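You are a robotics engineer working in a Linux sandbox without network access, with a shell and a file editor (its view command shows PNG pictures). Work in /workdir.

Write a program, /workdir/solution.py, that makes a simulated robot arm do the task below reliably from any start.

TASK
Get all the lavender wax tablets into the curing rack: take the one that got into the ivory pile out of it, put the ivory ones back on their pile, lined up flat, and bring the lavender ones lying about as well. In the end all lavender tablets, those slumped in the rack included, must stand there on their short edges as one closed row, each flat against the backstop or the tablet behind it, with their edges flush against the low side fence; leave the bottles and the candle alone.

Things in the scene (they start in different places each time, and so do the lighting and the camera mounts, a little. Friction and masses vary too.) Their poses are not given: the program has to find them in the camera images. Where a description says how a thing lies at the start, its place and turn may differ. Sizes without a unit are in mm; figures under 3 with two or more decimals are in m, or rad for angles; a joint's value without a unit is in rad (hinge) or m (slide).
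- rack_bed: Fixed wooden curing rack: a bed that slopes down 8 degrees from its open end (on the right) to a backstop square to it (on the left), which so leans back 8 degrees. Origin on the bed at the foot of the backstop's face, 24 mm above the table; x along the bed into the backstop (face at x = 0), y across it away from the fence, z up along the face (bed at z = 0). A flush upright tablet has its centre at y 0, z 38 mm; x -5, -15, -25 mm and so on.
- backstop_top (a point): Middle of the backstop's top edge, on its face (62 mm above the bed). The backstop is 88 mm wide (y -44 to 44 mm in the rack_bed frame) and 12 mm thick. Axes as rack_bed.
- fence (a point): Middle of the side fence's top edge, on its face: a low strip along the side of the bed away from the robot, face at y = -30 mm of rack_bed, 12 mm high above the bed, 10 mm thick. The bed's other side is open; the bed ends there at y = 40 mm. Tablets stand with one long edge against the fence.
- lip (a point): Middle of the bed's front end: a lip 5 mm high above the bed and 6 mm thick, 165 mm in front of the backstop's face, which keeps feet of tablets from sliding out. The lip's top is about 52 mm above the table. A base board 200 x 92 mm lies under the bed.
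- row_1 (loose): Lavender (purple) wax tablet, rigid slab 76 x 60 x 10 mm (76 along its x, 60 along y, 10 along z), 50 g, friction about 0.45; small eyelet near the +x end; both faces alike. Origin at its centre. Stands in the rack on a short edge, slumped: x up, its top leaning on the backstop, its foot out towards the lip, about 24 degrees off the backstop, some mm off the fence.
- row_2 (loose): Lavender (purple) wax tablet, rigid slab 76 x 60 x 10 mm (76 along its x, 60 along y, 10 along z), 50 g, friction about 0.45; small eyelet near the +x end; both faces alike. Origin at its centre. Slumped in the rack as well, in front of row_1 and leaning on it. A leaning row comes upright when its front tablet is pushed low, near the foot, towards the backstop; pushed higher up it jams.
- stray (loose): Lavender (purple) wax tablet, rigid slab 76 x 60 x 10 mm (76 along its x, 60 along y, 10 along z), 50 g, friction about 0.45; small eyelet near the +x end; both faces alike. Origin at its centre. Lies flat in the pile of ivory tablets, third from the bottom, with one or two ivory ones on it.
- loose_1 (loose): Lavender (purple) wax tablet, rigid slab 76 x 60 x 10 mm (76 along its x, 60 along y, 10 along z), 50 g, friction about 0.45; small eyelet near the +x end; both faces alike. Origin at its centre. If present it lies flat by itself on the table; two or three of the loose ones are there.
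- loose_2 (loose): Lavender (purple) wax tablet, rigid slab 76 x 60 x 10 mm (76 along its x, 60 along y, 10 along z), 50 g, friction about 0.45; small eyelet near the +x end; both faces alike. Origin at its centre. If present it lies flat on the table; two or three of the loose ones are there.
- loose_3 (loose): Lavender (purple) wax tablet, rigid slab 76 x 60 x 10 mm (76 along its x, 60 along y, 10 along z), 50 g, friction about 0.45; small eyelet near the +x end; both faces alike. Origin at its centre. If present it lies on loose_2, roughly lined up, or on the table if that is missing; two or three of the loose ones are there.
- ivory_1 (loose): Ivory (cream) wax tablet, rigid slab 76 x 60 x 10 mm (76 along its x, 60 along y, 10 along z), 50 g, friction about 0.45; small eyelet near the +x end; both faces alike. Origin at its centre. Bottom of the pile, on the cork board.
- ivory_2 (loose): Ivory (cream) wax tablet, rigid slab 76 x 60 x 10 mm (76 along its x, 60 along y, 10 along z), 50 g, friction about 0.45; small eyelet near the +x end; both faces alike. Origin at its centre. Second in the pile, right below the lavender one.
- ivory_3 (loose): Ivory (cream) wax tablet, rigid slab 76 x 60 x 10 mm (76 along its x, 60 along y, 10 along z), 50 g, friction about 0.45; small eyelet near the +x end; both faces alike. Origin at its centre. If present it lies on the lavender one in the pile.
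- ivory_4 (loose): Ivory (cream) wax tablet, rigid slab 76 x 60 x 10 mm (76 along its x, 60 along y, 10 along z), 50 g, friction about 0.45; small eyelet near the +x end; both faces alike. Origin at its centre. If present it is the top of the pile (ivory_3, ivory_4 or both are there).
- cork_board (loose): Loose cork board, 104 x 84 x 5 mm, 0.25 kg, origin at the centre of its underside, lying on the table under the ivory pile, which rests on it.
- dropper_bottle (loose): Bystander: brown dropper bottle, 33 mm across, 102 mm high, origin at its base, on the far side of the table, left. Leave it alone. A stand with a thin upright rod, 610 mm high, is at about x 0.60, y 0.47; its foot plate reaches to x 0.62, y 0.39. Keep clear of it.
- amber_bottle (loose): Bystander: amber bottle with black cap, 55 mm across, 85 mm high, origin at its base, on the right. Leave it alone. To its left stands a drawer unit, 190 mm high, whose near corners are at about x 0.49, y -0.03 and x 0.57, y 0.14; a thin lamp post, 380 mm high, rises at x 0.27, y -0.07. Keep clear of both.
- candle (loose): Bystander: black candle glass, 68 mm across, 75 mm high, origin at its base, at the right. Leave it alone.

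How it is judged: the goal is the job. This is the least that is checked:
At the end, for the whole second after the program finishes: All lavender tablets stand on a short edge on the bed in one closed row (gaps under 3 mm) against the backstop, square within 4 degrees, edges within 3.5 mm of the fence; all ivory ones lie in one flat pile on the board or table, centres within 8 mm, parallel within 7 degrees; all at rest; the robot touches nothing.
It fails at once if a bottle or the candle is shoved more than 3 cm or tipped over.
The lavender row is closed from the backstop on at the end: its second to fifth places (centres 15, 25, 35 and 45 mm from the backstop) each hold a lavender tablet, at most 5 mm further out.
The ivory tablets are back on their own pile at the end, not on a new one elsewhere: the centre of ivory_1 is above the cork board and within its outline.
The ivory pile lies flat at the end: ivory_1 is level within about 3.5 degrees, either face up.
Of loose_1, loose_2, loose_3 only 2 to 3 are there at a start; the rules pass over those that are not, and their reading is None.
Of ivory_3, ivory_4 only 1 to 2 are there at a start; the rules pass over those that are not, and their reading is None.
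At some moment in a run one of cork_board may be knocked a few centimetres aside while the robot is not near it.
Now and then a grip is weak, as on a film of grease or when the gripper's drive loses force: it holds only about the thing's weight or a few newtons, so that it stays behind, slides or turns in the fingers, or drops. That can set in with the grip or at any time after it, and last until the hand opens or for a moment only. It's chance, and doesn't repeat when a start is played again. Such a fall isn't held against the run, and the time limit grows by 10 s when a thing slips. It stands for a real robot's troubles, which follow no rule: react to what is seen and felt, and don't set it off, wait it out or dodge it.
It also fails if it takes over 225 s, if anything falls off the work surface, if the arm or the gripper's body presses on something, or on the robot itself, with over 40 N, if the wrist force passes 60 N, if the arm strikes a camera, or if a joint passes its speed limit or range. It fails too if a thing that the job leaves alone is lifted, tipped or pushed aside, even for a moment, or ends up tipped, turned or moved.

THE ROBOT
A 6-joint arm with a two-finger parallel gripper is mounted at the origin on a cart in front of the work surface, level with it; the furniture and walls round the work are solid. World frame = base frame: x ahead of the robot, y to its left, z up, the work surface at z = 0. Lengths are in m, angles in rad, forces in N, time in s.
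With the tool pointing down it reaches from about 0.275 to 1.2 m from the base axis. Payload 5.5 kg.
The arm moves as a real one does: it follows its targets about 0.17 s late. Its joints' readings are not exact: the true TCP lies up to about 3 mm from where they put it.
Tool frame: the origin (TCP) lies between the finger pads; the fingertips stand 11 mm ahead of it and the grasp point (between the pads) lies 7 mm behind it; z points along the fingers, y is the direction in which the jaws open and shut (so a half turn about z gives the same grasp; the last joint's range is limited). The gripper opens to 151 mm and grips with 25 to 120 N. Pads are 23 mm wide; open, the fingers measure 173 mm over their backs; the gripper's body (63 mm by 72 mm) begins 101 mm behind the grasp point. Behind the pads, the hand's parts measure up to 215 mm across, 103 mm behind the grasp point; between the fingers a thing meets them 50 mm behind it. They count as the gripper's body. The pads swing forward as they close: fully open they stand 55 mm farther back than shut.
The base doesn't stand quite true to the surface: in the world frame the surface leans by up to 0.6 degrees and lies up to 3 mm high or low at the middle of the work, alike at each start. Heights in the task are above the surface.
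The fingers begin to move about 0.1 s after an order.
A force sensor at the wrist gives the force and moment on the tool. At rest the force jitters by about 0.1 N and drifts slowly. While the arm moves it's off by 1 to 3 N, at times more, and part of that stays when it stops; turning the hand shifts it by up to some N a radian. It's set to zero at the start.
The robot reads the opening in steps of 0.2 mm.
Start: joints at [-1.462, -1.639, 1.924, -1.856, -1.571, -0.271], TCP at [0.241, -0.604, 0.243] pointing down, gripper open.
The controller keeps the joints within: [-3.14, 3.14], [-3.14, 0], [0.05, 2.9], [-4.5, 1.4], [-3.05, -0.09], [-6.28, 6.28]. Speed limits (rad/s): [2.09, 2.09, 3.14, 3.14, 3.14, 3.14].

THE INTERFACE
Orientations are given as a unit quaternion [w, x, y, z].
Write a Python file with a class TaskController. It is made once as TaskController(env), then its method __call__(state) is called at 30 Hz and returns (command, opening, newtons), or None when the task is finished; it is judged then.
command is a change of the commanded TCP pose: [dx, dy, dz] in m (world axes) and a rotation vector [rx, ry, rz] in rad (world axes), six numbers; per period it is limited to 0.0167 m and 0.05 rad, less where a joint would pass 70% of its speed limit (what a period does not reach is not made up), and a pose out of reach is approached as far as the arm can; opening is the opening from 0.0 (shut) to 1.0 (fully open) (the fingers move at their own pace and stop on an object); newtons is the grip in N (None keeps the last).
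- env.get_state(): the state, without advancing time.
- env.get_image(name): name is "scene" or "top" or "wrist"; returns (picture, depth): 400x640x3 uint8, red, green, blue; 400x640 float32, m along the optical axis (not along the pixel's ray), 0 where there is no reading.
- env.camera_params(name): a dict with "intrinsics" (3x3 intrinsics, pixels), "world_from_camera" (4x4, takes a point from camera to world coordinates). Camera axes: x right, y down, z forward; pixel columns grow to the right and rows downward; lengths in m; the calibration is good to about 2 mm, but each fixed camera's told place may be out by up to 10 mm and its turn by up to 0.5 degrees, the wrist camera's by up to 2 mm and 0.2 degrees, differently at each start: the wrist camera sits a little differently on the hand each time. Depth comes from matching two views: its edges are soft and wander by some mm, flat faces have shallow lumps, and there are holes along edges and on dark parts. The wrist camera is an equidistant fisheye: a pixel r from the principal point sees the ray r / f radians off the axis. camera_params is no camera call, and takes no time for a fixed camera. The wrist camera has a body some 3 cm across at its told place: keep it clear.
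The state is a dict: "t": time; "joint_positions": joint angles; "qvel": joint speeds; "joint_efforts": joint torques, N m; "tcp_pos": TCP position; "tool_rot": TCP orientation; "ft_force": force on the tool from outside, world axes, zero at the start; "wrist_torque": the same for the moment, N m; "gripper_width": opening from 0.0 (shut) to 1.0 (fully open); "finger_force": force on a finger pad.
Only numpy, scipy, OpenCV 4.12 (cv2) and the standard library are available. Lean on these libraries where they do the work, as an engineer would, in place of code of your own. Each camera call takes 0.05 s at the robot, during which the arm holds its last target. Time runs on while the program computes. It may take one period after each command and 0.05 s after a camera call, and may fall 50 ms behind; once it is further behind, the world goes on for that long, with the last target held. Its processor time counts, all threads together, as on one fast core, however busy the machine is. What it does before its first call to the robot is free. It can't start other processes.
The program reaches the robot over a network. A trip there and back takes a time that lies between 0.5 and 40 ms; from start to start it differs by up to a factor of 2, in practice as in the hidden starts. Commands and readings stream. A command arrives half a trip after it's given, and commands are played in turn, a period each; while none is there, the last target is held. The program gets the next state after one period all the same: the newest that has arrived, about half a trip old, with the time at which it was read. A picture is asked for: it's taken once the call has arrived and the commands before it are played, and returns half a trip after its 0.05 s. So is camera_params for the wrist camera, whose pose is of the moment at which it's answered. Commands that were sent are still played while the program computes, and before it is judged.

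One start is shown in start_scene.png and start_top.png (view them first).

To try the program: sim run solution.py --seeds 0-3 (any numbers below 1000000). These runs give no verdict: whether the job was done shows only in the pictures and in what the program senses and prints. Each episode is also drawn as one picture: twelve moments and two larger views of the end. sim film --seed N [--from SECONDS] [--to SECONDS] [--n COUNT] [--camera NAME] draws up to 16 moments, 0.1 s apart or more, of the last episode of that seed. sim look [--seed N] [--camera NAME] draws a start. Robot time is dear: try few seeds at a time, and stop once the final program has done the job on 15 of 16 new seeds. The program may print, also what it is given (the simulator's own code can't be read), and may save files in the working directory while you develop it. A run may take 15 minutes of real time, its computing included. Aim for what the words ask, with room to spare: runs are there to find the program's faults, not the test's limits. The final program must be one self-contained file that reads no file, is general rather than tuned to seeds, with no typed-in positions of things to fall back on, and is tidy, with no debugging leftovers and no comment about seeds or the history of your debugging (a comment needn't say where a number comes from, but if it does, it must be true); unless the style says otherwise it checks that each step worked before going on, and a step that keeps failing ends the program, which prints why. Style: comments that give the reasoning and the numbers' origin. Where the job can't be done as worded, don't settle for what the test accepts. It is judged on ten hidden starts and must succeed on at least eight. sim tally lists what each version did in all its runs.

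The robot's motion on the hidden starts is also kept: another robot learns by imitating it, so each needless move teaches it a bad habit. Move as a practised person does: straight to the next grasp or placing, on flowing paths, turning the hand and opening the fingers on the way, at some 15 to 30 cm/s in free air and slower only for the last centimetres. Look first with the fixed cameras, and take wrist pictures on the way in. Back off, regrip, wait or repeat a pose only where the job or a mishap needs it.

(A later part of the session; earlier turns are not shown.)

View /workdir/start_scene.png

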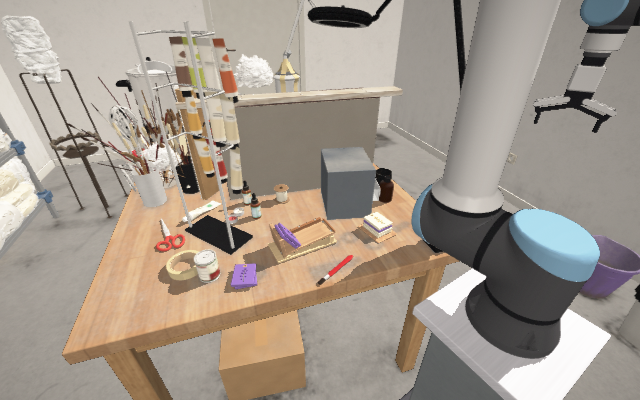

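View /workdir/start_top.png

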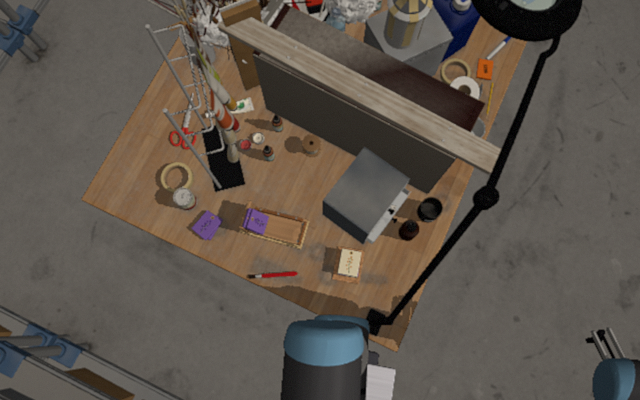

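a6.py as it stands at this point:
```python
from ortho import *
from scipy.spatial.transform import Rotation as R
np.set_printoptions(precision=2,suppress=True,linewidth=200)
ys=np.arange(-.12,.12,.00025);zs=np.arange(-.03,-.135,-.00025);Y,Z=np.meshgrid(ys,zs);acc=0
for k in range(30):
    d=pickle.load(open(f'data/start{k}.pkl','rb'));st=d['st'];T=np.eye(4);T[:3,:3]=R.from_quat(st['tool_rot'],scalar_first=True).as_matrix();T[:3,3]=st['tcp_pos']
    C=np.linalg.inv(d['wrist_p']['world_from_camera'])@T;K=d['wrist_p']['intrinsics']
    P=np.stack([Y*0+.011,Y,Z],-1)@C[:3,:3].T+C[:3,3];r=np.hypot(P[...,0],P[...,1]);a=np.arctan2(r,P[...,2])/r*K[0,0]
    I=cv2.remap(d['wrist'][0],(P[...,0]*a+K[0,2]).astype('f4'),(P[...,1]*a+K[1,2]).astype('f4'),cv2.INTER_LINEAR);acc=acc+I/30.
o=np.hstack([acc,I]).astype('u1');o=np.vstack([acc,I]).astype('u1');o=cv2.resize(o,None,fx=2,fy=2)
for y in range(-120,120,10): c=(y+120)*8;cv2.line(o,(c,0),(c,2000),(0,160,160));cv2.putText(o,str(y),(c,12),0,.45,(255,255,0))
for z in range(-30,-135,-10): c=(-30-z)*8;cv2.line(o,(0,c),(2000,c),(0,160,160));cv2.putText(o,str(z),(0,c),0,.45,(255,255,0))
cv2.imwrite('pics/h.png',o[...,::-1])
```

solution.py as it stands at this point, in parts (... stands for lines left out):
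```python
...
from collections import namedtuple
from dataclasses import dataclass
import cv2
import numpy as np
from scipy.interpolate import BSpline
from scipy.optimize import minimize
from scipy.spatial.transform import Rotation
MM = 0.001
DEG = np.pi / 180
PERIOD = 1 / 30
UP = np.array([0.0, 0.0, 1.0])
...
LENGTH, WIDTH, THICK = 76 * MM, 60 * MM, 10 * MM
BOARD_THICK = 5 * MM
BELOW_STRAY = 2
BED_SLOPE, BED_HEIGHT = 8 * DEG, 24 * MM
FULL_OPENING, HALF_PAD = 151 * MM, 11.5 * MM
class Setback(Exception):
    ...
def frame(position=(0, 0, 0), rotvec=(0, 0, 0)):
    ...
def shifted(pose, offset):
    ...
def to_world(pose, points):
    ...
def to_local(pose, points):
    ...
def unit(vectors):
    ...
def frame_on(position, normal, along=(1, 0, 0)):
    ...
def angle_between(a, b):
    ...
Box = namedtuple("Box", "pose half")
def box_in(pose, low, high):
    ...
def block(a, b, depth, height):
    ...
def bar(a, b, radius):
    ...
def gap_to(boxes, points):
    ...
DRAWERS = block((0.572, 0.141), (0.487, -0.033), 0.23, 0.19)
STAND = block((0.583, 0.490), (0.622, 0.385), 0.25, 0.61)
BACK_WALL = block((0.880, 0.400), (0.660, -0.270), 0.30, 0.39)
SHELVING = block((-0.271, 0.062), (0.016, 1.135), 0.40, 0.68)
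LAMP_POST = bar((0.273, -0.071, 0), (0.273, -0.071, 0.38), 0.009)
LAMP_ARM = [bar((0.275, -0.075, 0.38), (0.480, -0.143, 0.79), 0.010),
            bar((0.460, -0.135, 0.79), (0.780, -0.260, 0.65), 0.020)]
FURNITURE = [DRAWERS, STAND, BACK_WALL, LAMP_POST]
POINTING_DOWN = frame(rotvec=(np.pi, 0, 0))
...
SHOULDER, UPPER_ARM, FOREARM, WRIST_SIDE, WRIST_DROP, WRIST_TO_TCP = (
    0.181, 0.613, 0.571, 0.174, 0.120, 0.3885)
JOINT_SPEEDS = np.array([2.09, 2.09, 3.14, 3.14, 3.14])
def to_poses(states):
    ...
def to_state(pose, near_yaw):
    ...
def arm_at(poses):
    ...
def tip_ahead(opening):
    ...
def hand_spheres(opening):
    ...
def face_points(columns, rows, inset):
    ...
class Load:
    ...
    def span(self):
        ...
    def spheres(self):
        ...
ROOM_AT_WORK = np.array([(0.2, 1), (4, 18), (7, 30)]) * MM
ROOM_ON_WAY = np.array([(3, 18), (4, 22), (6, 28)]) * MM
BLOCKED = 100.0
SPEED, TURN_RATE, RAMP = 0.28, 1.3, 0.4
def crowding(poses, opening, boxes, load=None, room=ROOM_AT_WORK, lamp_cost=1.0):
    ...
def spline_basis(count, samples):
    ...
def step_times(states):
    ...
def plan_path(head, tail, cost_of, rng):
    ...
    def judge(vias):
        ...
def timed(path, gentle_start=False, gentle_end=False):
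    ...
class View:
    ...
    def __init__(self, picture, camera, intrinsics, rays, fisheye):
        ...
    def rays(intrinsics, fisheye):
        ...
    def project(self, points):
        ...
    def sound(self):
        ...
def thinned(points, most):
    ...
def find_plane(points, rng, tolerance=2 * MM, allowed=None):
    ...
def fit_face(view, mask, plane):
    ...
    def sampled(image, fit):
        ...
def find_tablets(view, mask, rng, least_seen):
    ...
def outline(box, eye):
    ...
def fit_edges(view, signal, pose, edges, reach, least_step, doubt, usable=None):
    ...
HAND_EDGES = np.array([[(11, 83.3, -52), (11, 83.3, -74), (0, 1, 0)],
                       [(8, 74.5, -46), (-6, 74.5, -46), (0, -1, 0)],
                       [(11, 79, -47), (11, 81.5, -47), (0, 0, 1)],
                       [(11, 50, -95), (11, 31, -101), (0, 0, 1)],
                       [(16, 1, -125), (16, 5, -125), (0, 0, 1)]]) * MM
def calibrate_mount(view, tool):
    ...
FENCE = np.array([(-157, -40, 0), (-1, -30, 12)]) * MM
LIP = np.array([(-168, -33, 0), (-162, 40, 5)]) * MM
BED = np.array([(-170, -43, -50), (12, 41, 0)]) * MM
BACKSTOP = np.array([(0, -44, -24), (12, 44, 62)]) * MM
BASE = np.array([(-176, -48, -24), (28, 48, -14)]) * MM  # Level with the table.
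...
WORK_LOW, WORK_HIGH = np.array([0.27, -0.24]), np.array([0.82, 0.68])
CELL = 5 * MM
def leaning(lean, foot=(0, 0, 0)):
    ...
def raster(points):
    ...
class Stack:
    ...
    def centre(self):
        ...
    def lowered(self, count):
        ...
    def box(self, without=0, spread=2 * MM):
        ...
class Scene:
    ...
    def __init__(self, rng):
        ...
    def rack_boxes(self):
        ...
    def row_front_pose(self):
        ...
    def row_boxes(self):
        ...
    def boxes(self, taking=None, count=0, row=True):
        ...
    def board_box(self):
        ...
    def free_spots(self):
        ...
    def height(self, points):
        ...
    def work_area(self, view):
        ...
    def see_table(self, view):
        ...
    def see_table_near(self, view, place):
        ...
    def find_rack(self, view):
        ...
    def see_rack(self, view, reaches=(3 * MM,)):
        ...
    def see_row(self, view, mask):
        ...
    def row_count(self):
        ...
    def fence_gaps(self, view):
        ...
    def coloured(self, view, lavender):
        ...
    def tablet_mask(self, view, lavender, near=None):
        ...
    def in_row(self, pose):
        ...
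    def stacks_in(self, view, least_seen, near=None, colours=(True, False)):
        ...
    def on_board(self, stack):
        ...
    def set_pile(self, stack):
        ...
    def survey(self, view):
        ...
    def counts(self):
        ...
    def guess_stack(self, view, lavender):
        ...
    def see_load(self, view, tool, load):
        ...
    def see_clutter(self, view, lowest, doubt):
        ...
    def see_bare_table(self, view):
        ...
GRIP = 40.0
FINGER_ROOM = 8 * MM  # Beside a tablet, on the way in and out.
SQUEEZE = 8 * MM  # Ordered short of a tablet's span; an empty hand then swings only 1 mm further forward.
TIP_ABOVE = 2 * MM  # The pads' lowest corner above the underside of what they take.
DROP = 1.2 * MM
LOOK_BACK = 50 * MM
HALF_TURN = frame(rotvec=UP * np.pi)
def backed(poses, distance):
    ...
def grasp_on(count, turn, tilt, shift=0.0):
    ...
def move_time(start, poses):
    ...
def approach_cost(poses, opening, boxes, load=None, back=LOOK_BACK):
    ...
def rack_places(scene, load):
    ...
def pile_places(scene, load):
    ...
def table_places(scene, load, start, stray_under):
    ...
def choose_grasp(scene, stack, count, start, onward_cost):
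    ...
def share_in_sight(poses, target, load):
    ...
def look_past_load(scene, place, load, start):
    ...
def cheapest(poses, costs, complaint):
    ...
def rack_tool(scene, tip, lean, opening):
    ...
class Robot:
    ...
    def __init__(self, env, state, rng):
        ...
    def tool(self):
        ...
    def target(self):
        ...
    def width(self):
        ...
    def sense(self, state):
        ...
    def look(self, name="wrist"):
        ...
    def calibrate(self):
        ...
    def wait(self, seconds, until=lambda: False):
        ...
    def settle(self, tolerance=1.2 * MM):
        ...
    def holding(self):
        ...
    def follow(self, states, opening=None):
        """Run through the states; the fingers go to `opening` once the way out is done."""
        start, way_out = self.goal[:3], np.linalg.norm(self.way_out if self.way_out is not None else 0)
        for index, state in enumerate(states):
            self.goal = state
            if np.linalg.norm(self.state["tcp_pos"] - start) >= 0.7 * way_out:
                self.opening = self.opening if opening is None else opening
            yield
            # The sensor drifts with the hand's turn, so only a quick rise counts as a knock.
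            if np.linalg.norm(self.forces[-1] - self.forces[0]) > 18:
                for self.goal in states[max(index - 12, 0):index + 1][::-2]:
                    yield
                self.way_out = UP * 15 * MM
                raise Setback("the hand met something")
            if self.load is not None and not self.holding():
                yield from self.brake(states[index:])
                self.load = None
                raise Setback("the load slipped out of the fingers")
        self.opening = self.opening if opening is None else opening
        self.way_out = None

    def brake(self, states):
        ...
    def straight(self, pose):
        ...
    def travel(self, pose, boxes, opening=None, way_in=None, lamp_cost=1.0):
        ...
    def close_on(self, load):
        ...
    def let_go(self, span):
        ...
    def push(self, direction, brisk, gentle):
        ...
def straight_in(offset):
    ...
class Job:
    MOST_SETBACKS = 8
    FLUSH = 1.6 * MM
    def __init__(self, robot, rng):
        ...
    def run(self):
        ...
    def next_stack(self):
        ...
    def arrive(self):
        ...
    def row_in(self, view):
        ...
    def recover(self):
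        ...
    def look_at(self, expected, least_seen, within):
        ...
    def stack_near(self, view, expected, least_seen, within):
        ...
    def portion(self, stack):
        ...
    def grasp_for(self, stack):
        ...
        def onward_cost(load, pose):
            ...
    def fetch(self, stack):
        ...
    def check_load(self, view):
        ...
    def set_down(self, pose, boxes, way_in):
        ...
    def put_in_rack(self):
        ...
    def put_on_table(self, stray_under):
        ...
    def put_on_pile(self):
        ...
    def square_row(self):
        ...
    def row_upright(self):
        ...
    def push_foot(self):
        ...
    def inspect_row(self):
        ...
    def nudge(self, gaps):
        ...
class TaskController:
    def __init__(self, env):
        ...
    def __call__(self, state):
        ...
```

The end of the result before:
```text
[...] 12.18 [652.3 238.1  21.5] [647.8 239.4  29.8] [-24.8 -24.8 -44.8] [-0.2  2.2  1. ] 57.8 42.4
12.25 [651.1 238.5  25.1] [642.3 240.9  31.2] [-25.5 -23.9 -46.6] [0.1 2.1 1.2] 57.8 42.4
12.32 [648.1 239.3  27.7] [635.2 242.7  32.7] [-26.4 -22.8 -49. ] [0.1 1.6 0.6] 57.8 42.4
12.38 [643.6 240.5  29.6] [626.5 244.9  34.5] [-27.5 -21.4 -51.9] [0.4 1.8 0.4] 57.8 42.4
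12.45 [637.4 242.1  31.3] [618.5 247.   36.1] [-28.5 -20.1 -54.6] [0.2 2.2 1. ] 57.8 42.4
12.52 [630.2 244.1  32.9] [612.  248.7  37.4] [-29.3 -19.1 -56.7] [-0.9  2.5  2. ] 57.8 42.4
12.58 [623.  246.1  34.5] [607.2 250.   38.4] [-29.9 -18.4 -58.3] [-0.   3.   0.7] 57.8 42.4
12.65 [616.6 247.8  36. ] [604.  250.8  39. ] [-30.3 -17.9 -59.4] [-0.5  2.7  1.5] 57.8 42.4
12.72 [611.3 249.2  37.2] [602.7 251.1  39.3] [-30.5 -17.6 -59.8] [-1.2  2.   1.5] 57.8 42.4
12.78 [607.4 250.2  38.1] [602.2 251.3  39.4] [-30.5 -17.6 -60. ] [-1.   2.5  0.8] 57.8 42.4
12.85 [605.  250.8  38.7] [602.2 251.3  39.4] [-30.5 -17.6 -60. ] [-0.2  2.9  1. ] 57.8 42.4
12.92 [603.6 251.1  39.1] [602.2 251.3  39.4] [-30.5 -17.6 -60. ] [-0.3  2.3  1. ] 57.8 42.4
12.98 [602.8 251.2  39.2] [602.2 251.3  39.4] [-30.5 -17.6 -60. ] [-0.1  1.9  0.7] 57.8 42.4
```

```bash
cd /workdir; python3 - <<'E'
s=open('solution.py').read()
s=s.replace("np.linalg.norm(self.forces[-1] - self.forces[0]) > 18","np.linalg.norm(np.median(self.forces[-3:], axis=0) - np.median(self.forces, axis=0)) > 15")
open('solution.py','w').write(s)
E
cat > r.sh <<'E'
#!/bin/bash
cd /workdir; cat solution.py devtail.py > dev.py; sim run dev.py --seeds $1 | tee last.txt
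python3 - <<'P'
import re,os
t=open('/workdir/last.txt').read()
for m in re.finditer(r'seed (\d+): .*?(/workdir/runs/\d+)',t,re.S):
    l='/workdir/runs/s'+m[1]
    if os.path.islink(l):os.remove(l)
    os.symlink(m[2],l)
P
E
./r.sh 1; grep -v plan_path runs/s1/ev.txt | cut -c1-250
```

```text
seed 1: ran (86.75 s, 0.21 s of it while the program computed)
  peaks (forces smoothed over 0.04 s; joint_speed as a share of its limit): {'wrist_N': 11.25, 'joint_speed': 0.42}
  printed:
    /workdir/runs/106837
    Setback at 45 s: found no free path.
    Setback at 52 s: found no free path.
    Setback at 56 s: found no free path.
    Setback at 61 s: found no free path.
    Setback at 65 s: found no free path.
    Setback at 70 s: found no free path.
    Setback at 74 s: found no free path.
    Setback at 79 s: found no free path.
    Setback at 85 s: found no free path.
    Stopped: the steps keep failing.
seed 1 drawn, picture: /workdir/pics/film_37_1.png
1 run
6.9 see_rack [56ms] (True, [452.6, 355.2, 19.9], np.float64(93.73))
6.9 see_row [8ms] (True, 26.5, -53.5, 2)
6.9 survey [163ms] (([435.4, 111.6, 46.9], 17.1, 0.2, 'I', 5), [([481.2, 447.1, 0.5], 159.8, 0.2, 'L', 1), ([654.0, 239.4, 1.4], 136.2, 0.2, 'L', 1)])
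6.9 choose_grasp [423ms] (([-8.2, -0.0, 4.0], 35.0, 1, 0.06), [-24.4, -25.3, -43.8])
9.9 stack_near [39ms] (([654.0, 239.4, 1.4], 136.2, 0.2, 'L', 1), ([649.4, 240.9, 0.1], 136.2, 0.2, 'L', 1))
9.9 choose_grasp [297ms] (([-8.2, 0.0, 4.0], 35.0, 1, 0.06), [-24.4, -25.3, -43.7])
13.2 see_rack [15ms] (True, [450.6, 355.6, 21.1], np.float64(93.96))
13.2 see_load [32ms] (([-8.2, 0.0, 4.0], 35.0, 1, 0.06), ([-8.3, 0.0, 4.5], 34.9, 1, 0.06))
15.0 see_rack [15ms] (True, [448.9, 355.6, 21.1], np.float64(93.92))
15.0 see_row [12ms] (True, 29.2, -67.3, 3)
15.0 choose_grasp [343ms] (([-9.2, 0.0, 3.4], 40.0, 1, 0.06), [-14.0, -37.6, -20.1])
17.5 stack_near [44ms] (([481.2, 447.1, 0.5], 159.8, 0.2, 'L', 1), ([475.0, 449.4, -0.9], 161.0, 0.2, 'L', 1))
17.5 choose_grasp [263ms] (([-9.2, 0.0, 3.4], 40.0, 1, 0.06), [-13.2, -37.9, -18.9])
21.2 see_rack [12ms] (True, [449.2, 355.9, 21.0], np.float64(93.6))
21.2 see_load [31ms] (([-9.2, 0.0, 3.4], 40.0, 1, 0.06), ([-9.5, 0.0, 3.8], 39.9, 1, 0.06))
22.5 see_rack [16ms] (True, [448.8, 355.5, 21.0], np.float64(93.66))
22.5 see_row [11ms] (True, 30.4, -80.5, 4)
22.5 choose_grasp [81ms] (([2.3, -0.0, -17.8], 20.0, 3, 0.076), [-19.3, -5.9, -72.9])
24.2 stack_near [60ms] (([435.4, 111.6, 46.9], 17.1, 0.2, 'I', 5), ([431.6, 112.7, 46.4], 16.4, 0.2, 'I', 5))
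24.2 choose_grasp [95ms] (([2.3, 0.0, -17.8], 20.0, 3, 0.076), [-19.4, -5.7, -73.6])
27.5 see_load [43ms] (([2.3, 0.0, -17.8], 20.0, 3, 0.076), ([2.5, -0.0, -17.2], 19.9, 3, 0.076))
28.6 stack_near [55ms] (([585.0, 195.1, 21.6], 150.0, 0.2, 'I', 3), ([584.8, 195.2, 20.2], 150.1, 0.2, 'I', 3))
28.6 choose_grasp [123ms] (([-0.7, 0.0, -8.9], 15.0, 2, 0.076), [-13.2, 7.4, -119.9])
31.3 see_load [44ms] (([-0.7, 0.0, -8.9], 15.0, 2, 0.076), ([-0.4, 0.0, -8.8], 15.2, 2, 0.076))
31.3 stack_near [83ms] (([431.6, 112.6, 16.4], 16.4, 0.2, 'I', 2), ([432.8, 112.5, 16.5], 17.3, 0.2, 'I', 2))
32.8 stack_near [59ms] (([432.7, 112.6, 36.5], 17.3, 0.2, 'I', 4), ([432.7, 112.7, 36.6], 17.0, 0.2, 'I', 4))
32.8 choose_grasp [287ms] (([-9.2, 0.0, 3.4], 40.0, 1, 0.06), [-20.1, -34.8, -29.8])
34.9 stack_near [47ms] (([584.8, 195.1, 0.2], 150.1, 0.2, 'L', 1), ([580.7, 195.0, 0.6], 149.6, 0.2, 'L', 1))
34.9 choose_grasp [254ms] (([-8.2, -0.0, 4.0], 35.0, 1, 0.06), [-17.9, -30.2, -30.4])
38.2 see_rack [18ms] (True, [449.1, 355.9, 20.9], np.float64(93.62))
38.2 see_load [31ms] (([-8.2, -0.0, 4.0], 35.0, 1, 0.06), ([-8.0, 0.0, 4.7], 34.9, 1, 0.06))
39.4 see_rack [13ms] (True, [448.9, 355.4, 21.0], np.float64(93.61))
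39.4 see_row [11ms] (True, 31.9, -94.4, 5)
43.1 push True brisk 47.4 went 49.0 [0.3, 0.4, 0.6, 0.3, 0.6, 0.9, 1.2, 1.2, 1.7, 2.0, 1.7, 2.0, 1.9, 1.8, 1.7, 1.7, 1.4, 1.3, 1.7, 1.5, 1.2, 10.5]
44.6 see_rack [12ms] (True, [449.1, 355.3, 20.7], np.float64(93.69))
44.6 see_row [7ms] (True, -0.6, -47.5, 5)
44.6 fence_gaps [0ms] [5.0, 3.6, 2.4, 0.6, 0.6]
44.6 Setback at 45 s: found no free path.
46.9 see_rack [32ms] (True, [452.5, 355.1, 19.8], np.float64(93.79))
46.9 see_row [8ms] (True, -2.1, -49.0, 5)
46.9 survey [71ms] (([427.3, 101.2, 36.9], 16.9, 0.2, 'I', 4), [])
50.0 push True brisk 2.0 went 3.9 [0.1, 0.2, 0.0, 0.3, 0.6, 1.5, 10.3]
51.5 see_rack [12ms] (True, [450.9, 355.1, 20.7], np.float64(93.86))
51.5 see_row [7ms] (True, 0.1, -47.8, 5)
51.5 fence_gaps [4ms] [6.8, 5.4, 3.4, 2.2, 2.6]
51.5 Setback at 52 s: found no free path.
53.8 see_rack [35ms] (True, [452.4, 355.1, 19.7], np.float64(93.85))
53.8 see_row [3ms] (True, -0.7, -49.6, 5)
53.8 survey [79ms] (([426.6, 101.3, 37.0], 16.0, 0.2, 'I', 4), [])
56.0 see_rack [19ms] (True, [450.8, 355.2, 20.7], np.float64(93.93))
56.0 see_row [7ms] (True, -0.1, -47.6, 5)
56.0 fence_gaps [0ms] [6.4, 5.2, 3.2, 2.0, 2.8]
56.0 Setback at 56 s: found no free path.
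58.3 see_rack [31ms] (True, [452.4, 355.1, 19.8], np.float64(93.84))
58.3 see_row [3ms] (True, -1.7, -48.7, 5)
58.3 survey [64ms] (([426.6, 101.0, 36.9], 17.4, 0.2, 'I', 4), [])
60.5 see_rack [11ms] (True, [450.8, 355.1, 20.6], np.float64(93.91))
60.5 see_row [8ms] (True, -0.5, -47.3, 5)
60.5 fence_gaps [3ms] [6.6, 5.2, 3.2, 2.0, 2.8]
60.5 Setback at 61 s: found no free path.
62.8 see_rack [32ms] (True, [452.4, 355.1, 19.9], np.float64(93.86))
62.8 see_row [3ms] (True, -1.9, -48.0, 5)
62.8 survey [73ms] (([427.1, 101.0, 36.9], 17.8, 0.2, 'I', 4), [])
65.0 see_rack [15ms] (True, [450.8, 355.1, 20.7], np.float64(93.92))
65.0 see_row [8ms] (True, -0.3, -47.5, 5)
65.0 fence_gaps [0ms] [6.6, 5.2, 3.2, 2.0, 2.2]
65.0 Setback at 65 s: found no free path.
67.3 see_rack [31ms] (True, [452.5, 355.1, 19.8], np.float64(93.82))
67.3 see_row [7ms] (True, -1.8, -48.3, 5)
67.3 survey [68ms] (([427.2, 100.5, 36.8], 16.8, 0.2, 'I', 4), [])
69.5 see_rack [11ms] (True, [451.0, 355.1, 20.6], np.float64(93.86))
69.5 see_row [7ms] (True, -0.3, -47.4, 5)
69.5 fence_gaps [0ms] [6.6, 5.2, 3.4, 2.2, 3.0]
69.5 Setback at 70 s: found no free path.
71.8 see_rack [23ms] (True, [452.5, 355.1, 19.8], np.float64(93.81))
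71.8 see_row [8ms] (True, -1.5, -49.1, 5)
71.8 survey [68ms] (([427.2, 101.2, 36.9], 17.0, 0.2, 'I', 4), [])
74.0 see_rack [15ms] (True, [451.0, 355.1, 20.6], np.float64(93.83))
74.0 see_row [7ms] (True, 0.1, -47.9, 5)
74.0 fence_gaps [0ms] [6.6, 5.2, 3.4, 2.2, 3.0]
74.0 Setback at 74 s: found no free path.
76.3 see_rack [28ms] (True, [452.5, 355.1, 19.9], np.float64(93.79))
76.3 see_row [3ms] (True, -1.6, -49.3, 5)
76.3 survey [83ms] (([427.5, 101.8, 36.9], 18.1, 0.2, 'I', 4), [])
78.5 see_rack [16ms] (True, [451.0, 355.1, 20.7], np.float64(93.82))
78.5 see_row [7ms] (True, -0.2, -47.6, 5)
78.5 fence_gaps [0ms] [6.6, 5.2, 3.4, 2.2, 2.8]
78.5 Setback at 79 s: found no free path.
80.8 see_rack [28ms] (True, [452.5, 355.1, 19.8], np.float64(93.79))
80.8 see_row [4ms] (True, -2.5, -48.3, 5)
80.8 survey [63ms] (([426.7, 100.9, 36.9], 16.7, 0.2, 'I', 4), [])
83.8 push True brisk 1.3 went 3.3 [0.5, 0.4, 0.7, 0.0, 2.1, 11.1]
85.4 see_rack [15ms] (True, [451.0, 355.2, 20.6], np.float64(93.84))
85.4 see_row [3ms] (True, -0.1, -47.6, 5)
85.4 fence_gaps [3ms] [6.8, 5.4, 3.4, 2.2, 2.4]
85.4 Setback at 85 s: found no free path.
85.4 Stopped: the steps keep failing.
```

```bash
cd /workdir; cat > vw.py <<'E'
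from solution import *
import pickle,glob,sys
np.set_printoptions(precision=2,suppress=True,linewidth=200)
_r={}
def load(run,i):
    t,pic,cam,K,fish,st=pickle.load(open(f'runs/{run}/v{i:02d}.pkl','rb'))
    if fish not in _r:_r[fish]=View.rays(K,fish)
    v=View(pic,cam,K,_r[fish],fish);v.rgb=pic[0];v.t=t;v.st=st;return v
def nviews(run): return len(glob.glob(f'runs/{run}/v*.pkl'))
def sheet(run,idx,out='pics/v.png',cols=4,sc=.75):
    ims=[]
    for i in idx:
        t,pic=pickle.load(open(f'runs/{run}/v{i:02d}.pkl','rb'))[:2];o=cv2.resize(pic[0],None,fx=sc,fy=sc);cv2.putText(o,'%d t=%.1f'%(i,t),(5,18),0,.6,(0,255,255),2);ims.append(o)
    while len(ims)%cols:ims.append(ims[0]*0)
    cv2.imwrite(out,np.vstack([np.hstack(ims[i:i+cols]) for i in range(0,len(ims),cols)])[...,::-1])
if __name__=='__main__':
    run=sys.argv[1];a=int(sys.argv[2]) if len(sys.argv)>2 else 2;b=int(sys.argv[3]) if len(sys.argv)>3 else nviews(run);sheet(run,range(a,min(b,nviews(run))))
E
python3 vw.py s1 2 22; cat > t3.py <<'E'
from vw import *
S=Scene(np.random.default_rng(0));v=load('s1',2);S.see_table(v);S.find_rack(v)
ims=[]
for i in (2,5,17,19):
    v=load('s1',i);S.see_rack(v,(4*MM,3*MM));print(i,S.rack[:3,3]*1e3,to_local(S.rack,v.camera[:3,3])*1e3)
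    row=[]
    for z in(0,12):
        y,x=np.mgrid[-50:-20:.1,-175:-40:.15]*MM;u,w,_=v.project(to_world(S.rack,np.dstack([x,y,x*0+z*MM])))
        o=cv2.remap(v.rgb,u,w,cv2.INTER_LINEAR);r=cv2.remap(v.redness,u,w,cv2.INTER_LINEAR);print(z,r[::5,200:450].mean(1))
        for yy in (-40,-30): o[int((yy+50)*10),::3]=(0,0,255)
        for xx in (-168,-162,-50): o[::3,int((xx+175)/.15)]=(0,0,255)
        row.append(o)
    ims.append(np.hstack(row))
cv2.imwrite('pics/h.png',np.vstack(ims)[...,::-1])
E
python3 t3.py
```

View /workdir/pics/v.png

View /workdir/pics/h.png

```text
2 [452.54 355.24  19.91] [-163.52   13.72  473.91]
0 [0.19 0.19 0.18 0.18 0.18 0.18 0.18 0.18 0.18 0.19 0.19 0.19 0.19 0.19 0.2  0.22 0.25 0.28 0.33 0.38 0.42 0.44 0.43 0.42 0.4  0.38 0.36 0.36 0.36 0.36 0.36 0.36 0.37 0.38 0.39 0.39 0.39 0.38 0.36
 0.34 0.32 0.3  0.28 0.27 0.27 0.27 0.27 0.27 0.26 0.25 0.25 0.24 0.23 0.24 0.24 0.25 0.25 0.25 0.25 0.25]
12 [0.19 0.19 0.19 0.19 0.19 0.18 0.18 0.18 0.18 0.18 0.18 0.18 0.19 0.19 0.19 0.19 0.19 0.21 0.22 0.25 0.29 0.34 0.39 0.43 0.44 0.43 0.41 0.39 0.37 0.36 0.36 0.36 0.36 0.36 0.37 0.38 0.39 0.39 0.39
 0.38 0.37 0.34 0.32 0.3  0.28 0.28 0.27 0.27 0.27 0.27 0.26 0.25 0.25 0.24 0.23 0.24 0.24 0.25 0.25 0.25]
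5 [448.86 355.63  21.07] [-225.89    8.16  182.98]
0 [0.19 0.19 0.19 0.19 0.19 0.19 0.19 0.19 0.19 0.19 0.19 0.19 0.21 0.29 0.42 0.46 0.45 0.43 0.42 0.41 0.4  0.4  0.4  0.4  0.4  0.41 0.41 0.42 0.44 0.45 0.47 0.46 0.45 0.44 0.41 0.4  0.4  0.4  0.38
 0.33 0.3  0.27 0.21 0.19 0.19 0.18 0.17 0.15 0.14 0.13 0.13 0.13 0.14 0.14 0.15 0.16 0.16 0.16 0.16 0.16]
12 [0.19 0.19 0.19 0.19 0.19 0.19 0.19 0.19 0.19 0.19 0.19 0.19 0.19 0.2  0.2  0.2  0.2  0.2  0.2  0.22 0.32 0.44 0.47 0.45 0.43 0.42 0.41 0.41 0.4  0.41 0.41 0.41 0.42 0.43 0.44 0.46 0.47 0.46 0.45
 0.43 0.41 0.4  0.4  0.39 0.34 0.3  0.25 0.2  0.19 0.18 0.17 0.16 0.14 0.14 0.14 0.14 0.14 0.15 0.16 0.16]
17 [449.16 355.59  20.64] [-165.73   10.81  268.64]
0 [0.2  0.2  0.2  0.2  0.2  0.19 0.19 0.19 0.19 0.19 0.19 0.19 0.19 0.19 0.21 0.27 0.38 0.44 0.45 0.44 0.43 0.42 0.41 0.41 0.4  0.4  0.4  0.41 0.41 0.42 0.43 0.45 0.45 0.45 0.44 0.42 0.4  0.38 0.37
 0.34 0.31 0.28 0.25 0.23 0.22 0.22 0.21 0.2  0.19 0.18 0.17 0.17 0.17 0.18 0.19 0.2  0.2  0.2  0.2  0.2 ]
12 [0.2  0.2  0.2  0.2  0.2  0.2  0.2  0.2  0.2  0.2  0.2  0.19 0.19 0.19 0.19 0.19 0.19 0.19 0.19 0.21 0.3  0.41 0.45 0.45 0.44 0.43 0.42 0.41 0.41 0.41 0.41 0.41 0.41 0.42 0.43 0.45 0.45 0.45 0.44
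 0.42 0.4  0.38 0.36 0.33 0.3  0.27 0.24 0.22 0.22 0.21 0.2  0.19 0.18 0.17 0.17 0.18 0.18 0.19 0.2  0.2 ]
19 [449.15 355.58  20.62] [-166.02    6.93  267.44]
0 [0.2  0.2  0.2  0.2  0.19 0.19 0.19 0.19 0.19 0.19 0.19 0.19 0.19 0.19 0.2  0.23 0.33 0.42 0.46 0.45 0.44 0.43 0.42 0.41 0.4  0.4  0.4  0.4  0.41 0.41 0.42 0.44 0.45 0.45 0.45 0.43 0.41 0.39 0.37
 0.35 0.31 0.29 0.26 0.23 0.22 0.22 0.21 0.2  0.19 0.18 0.17 0.17 0.17 0.18 0.19 0.19 0.2  0.2  0.2  0.2 ]
12 [0.2  0.2  0.2  0.2  0.2  0.2  0.2  0.2  0.2  0.19 0.19 0.19 0.19 0.19 0.19 0.19 0.19 0.19 0.19 0.21 0.28 0.39 0.45 0.45 0.44 0.43 0.42 0.41 0.41 0.41 0.41 0.41 0.41 0.42 0.43 0.45 0.45 0.45 0.44
 0.42 0.4  0.38 0.36 0.32 0.29 0.26 0.24 0.22 0.22 0.21 0.2  0.19 0.18 0.17 0.17 0.17 0.18 0.19 0.2  0.2 ]
```

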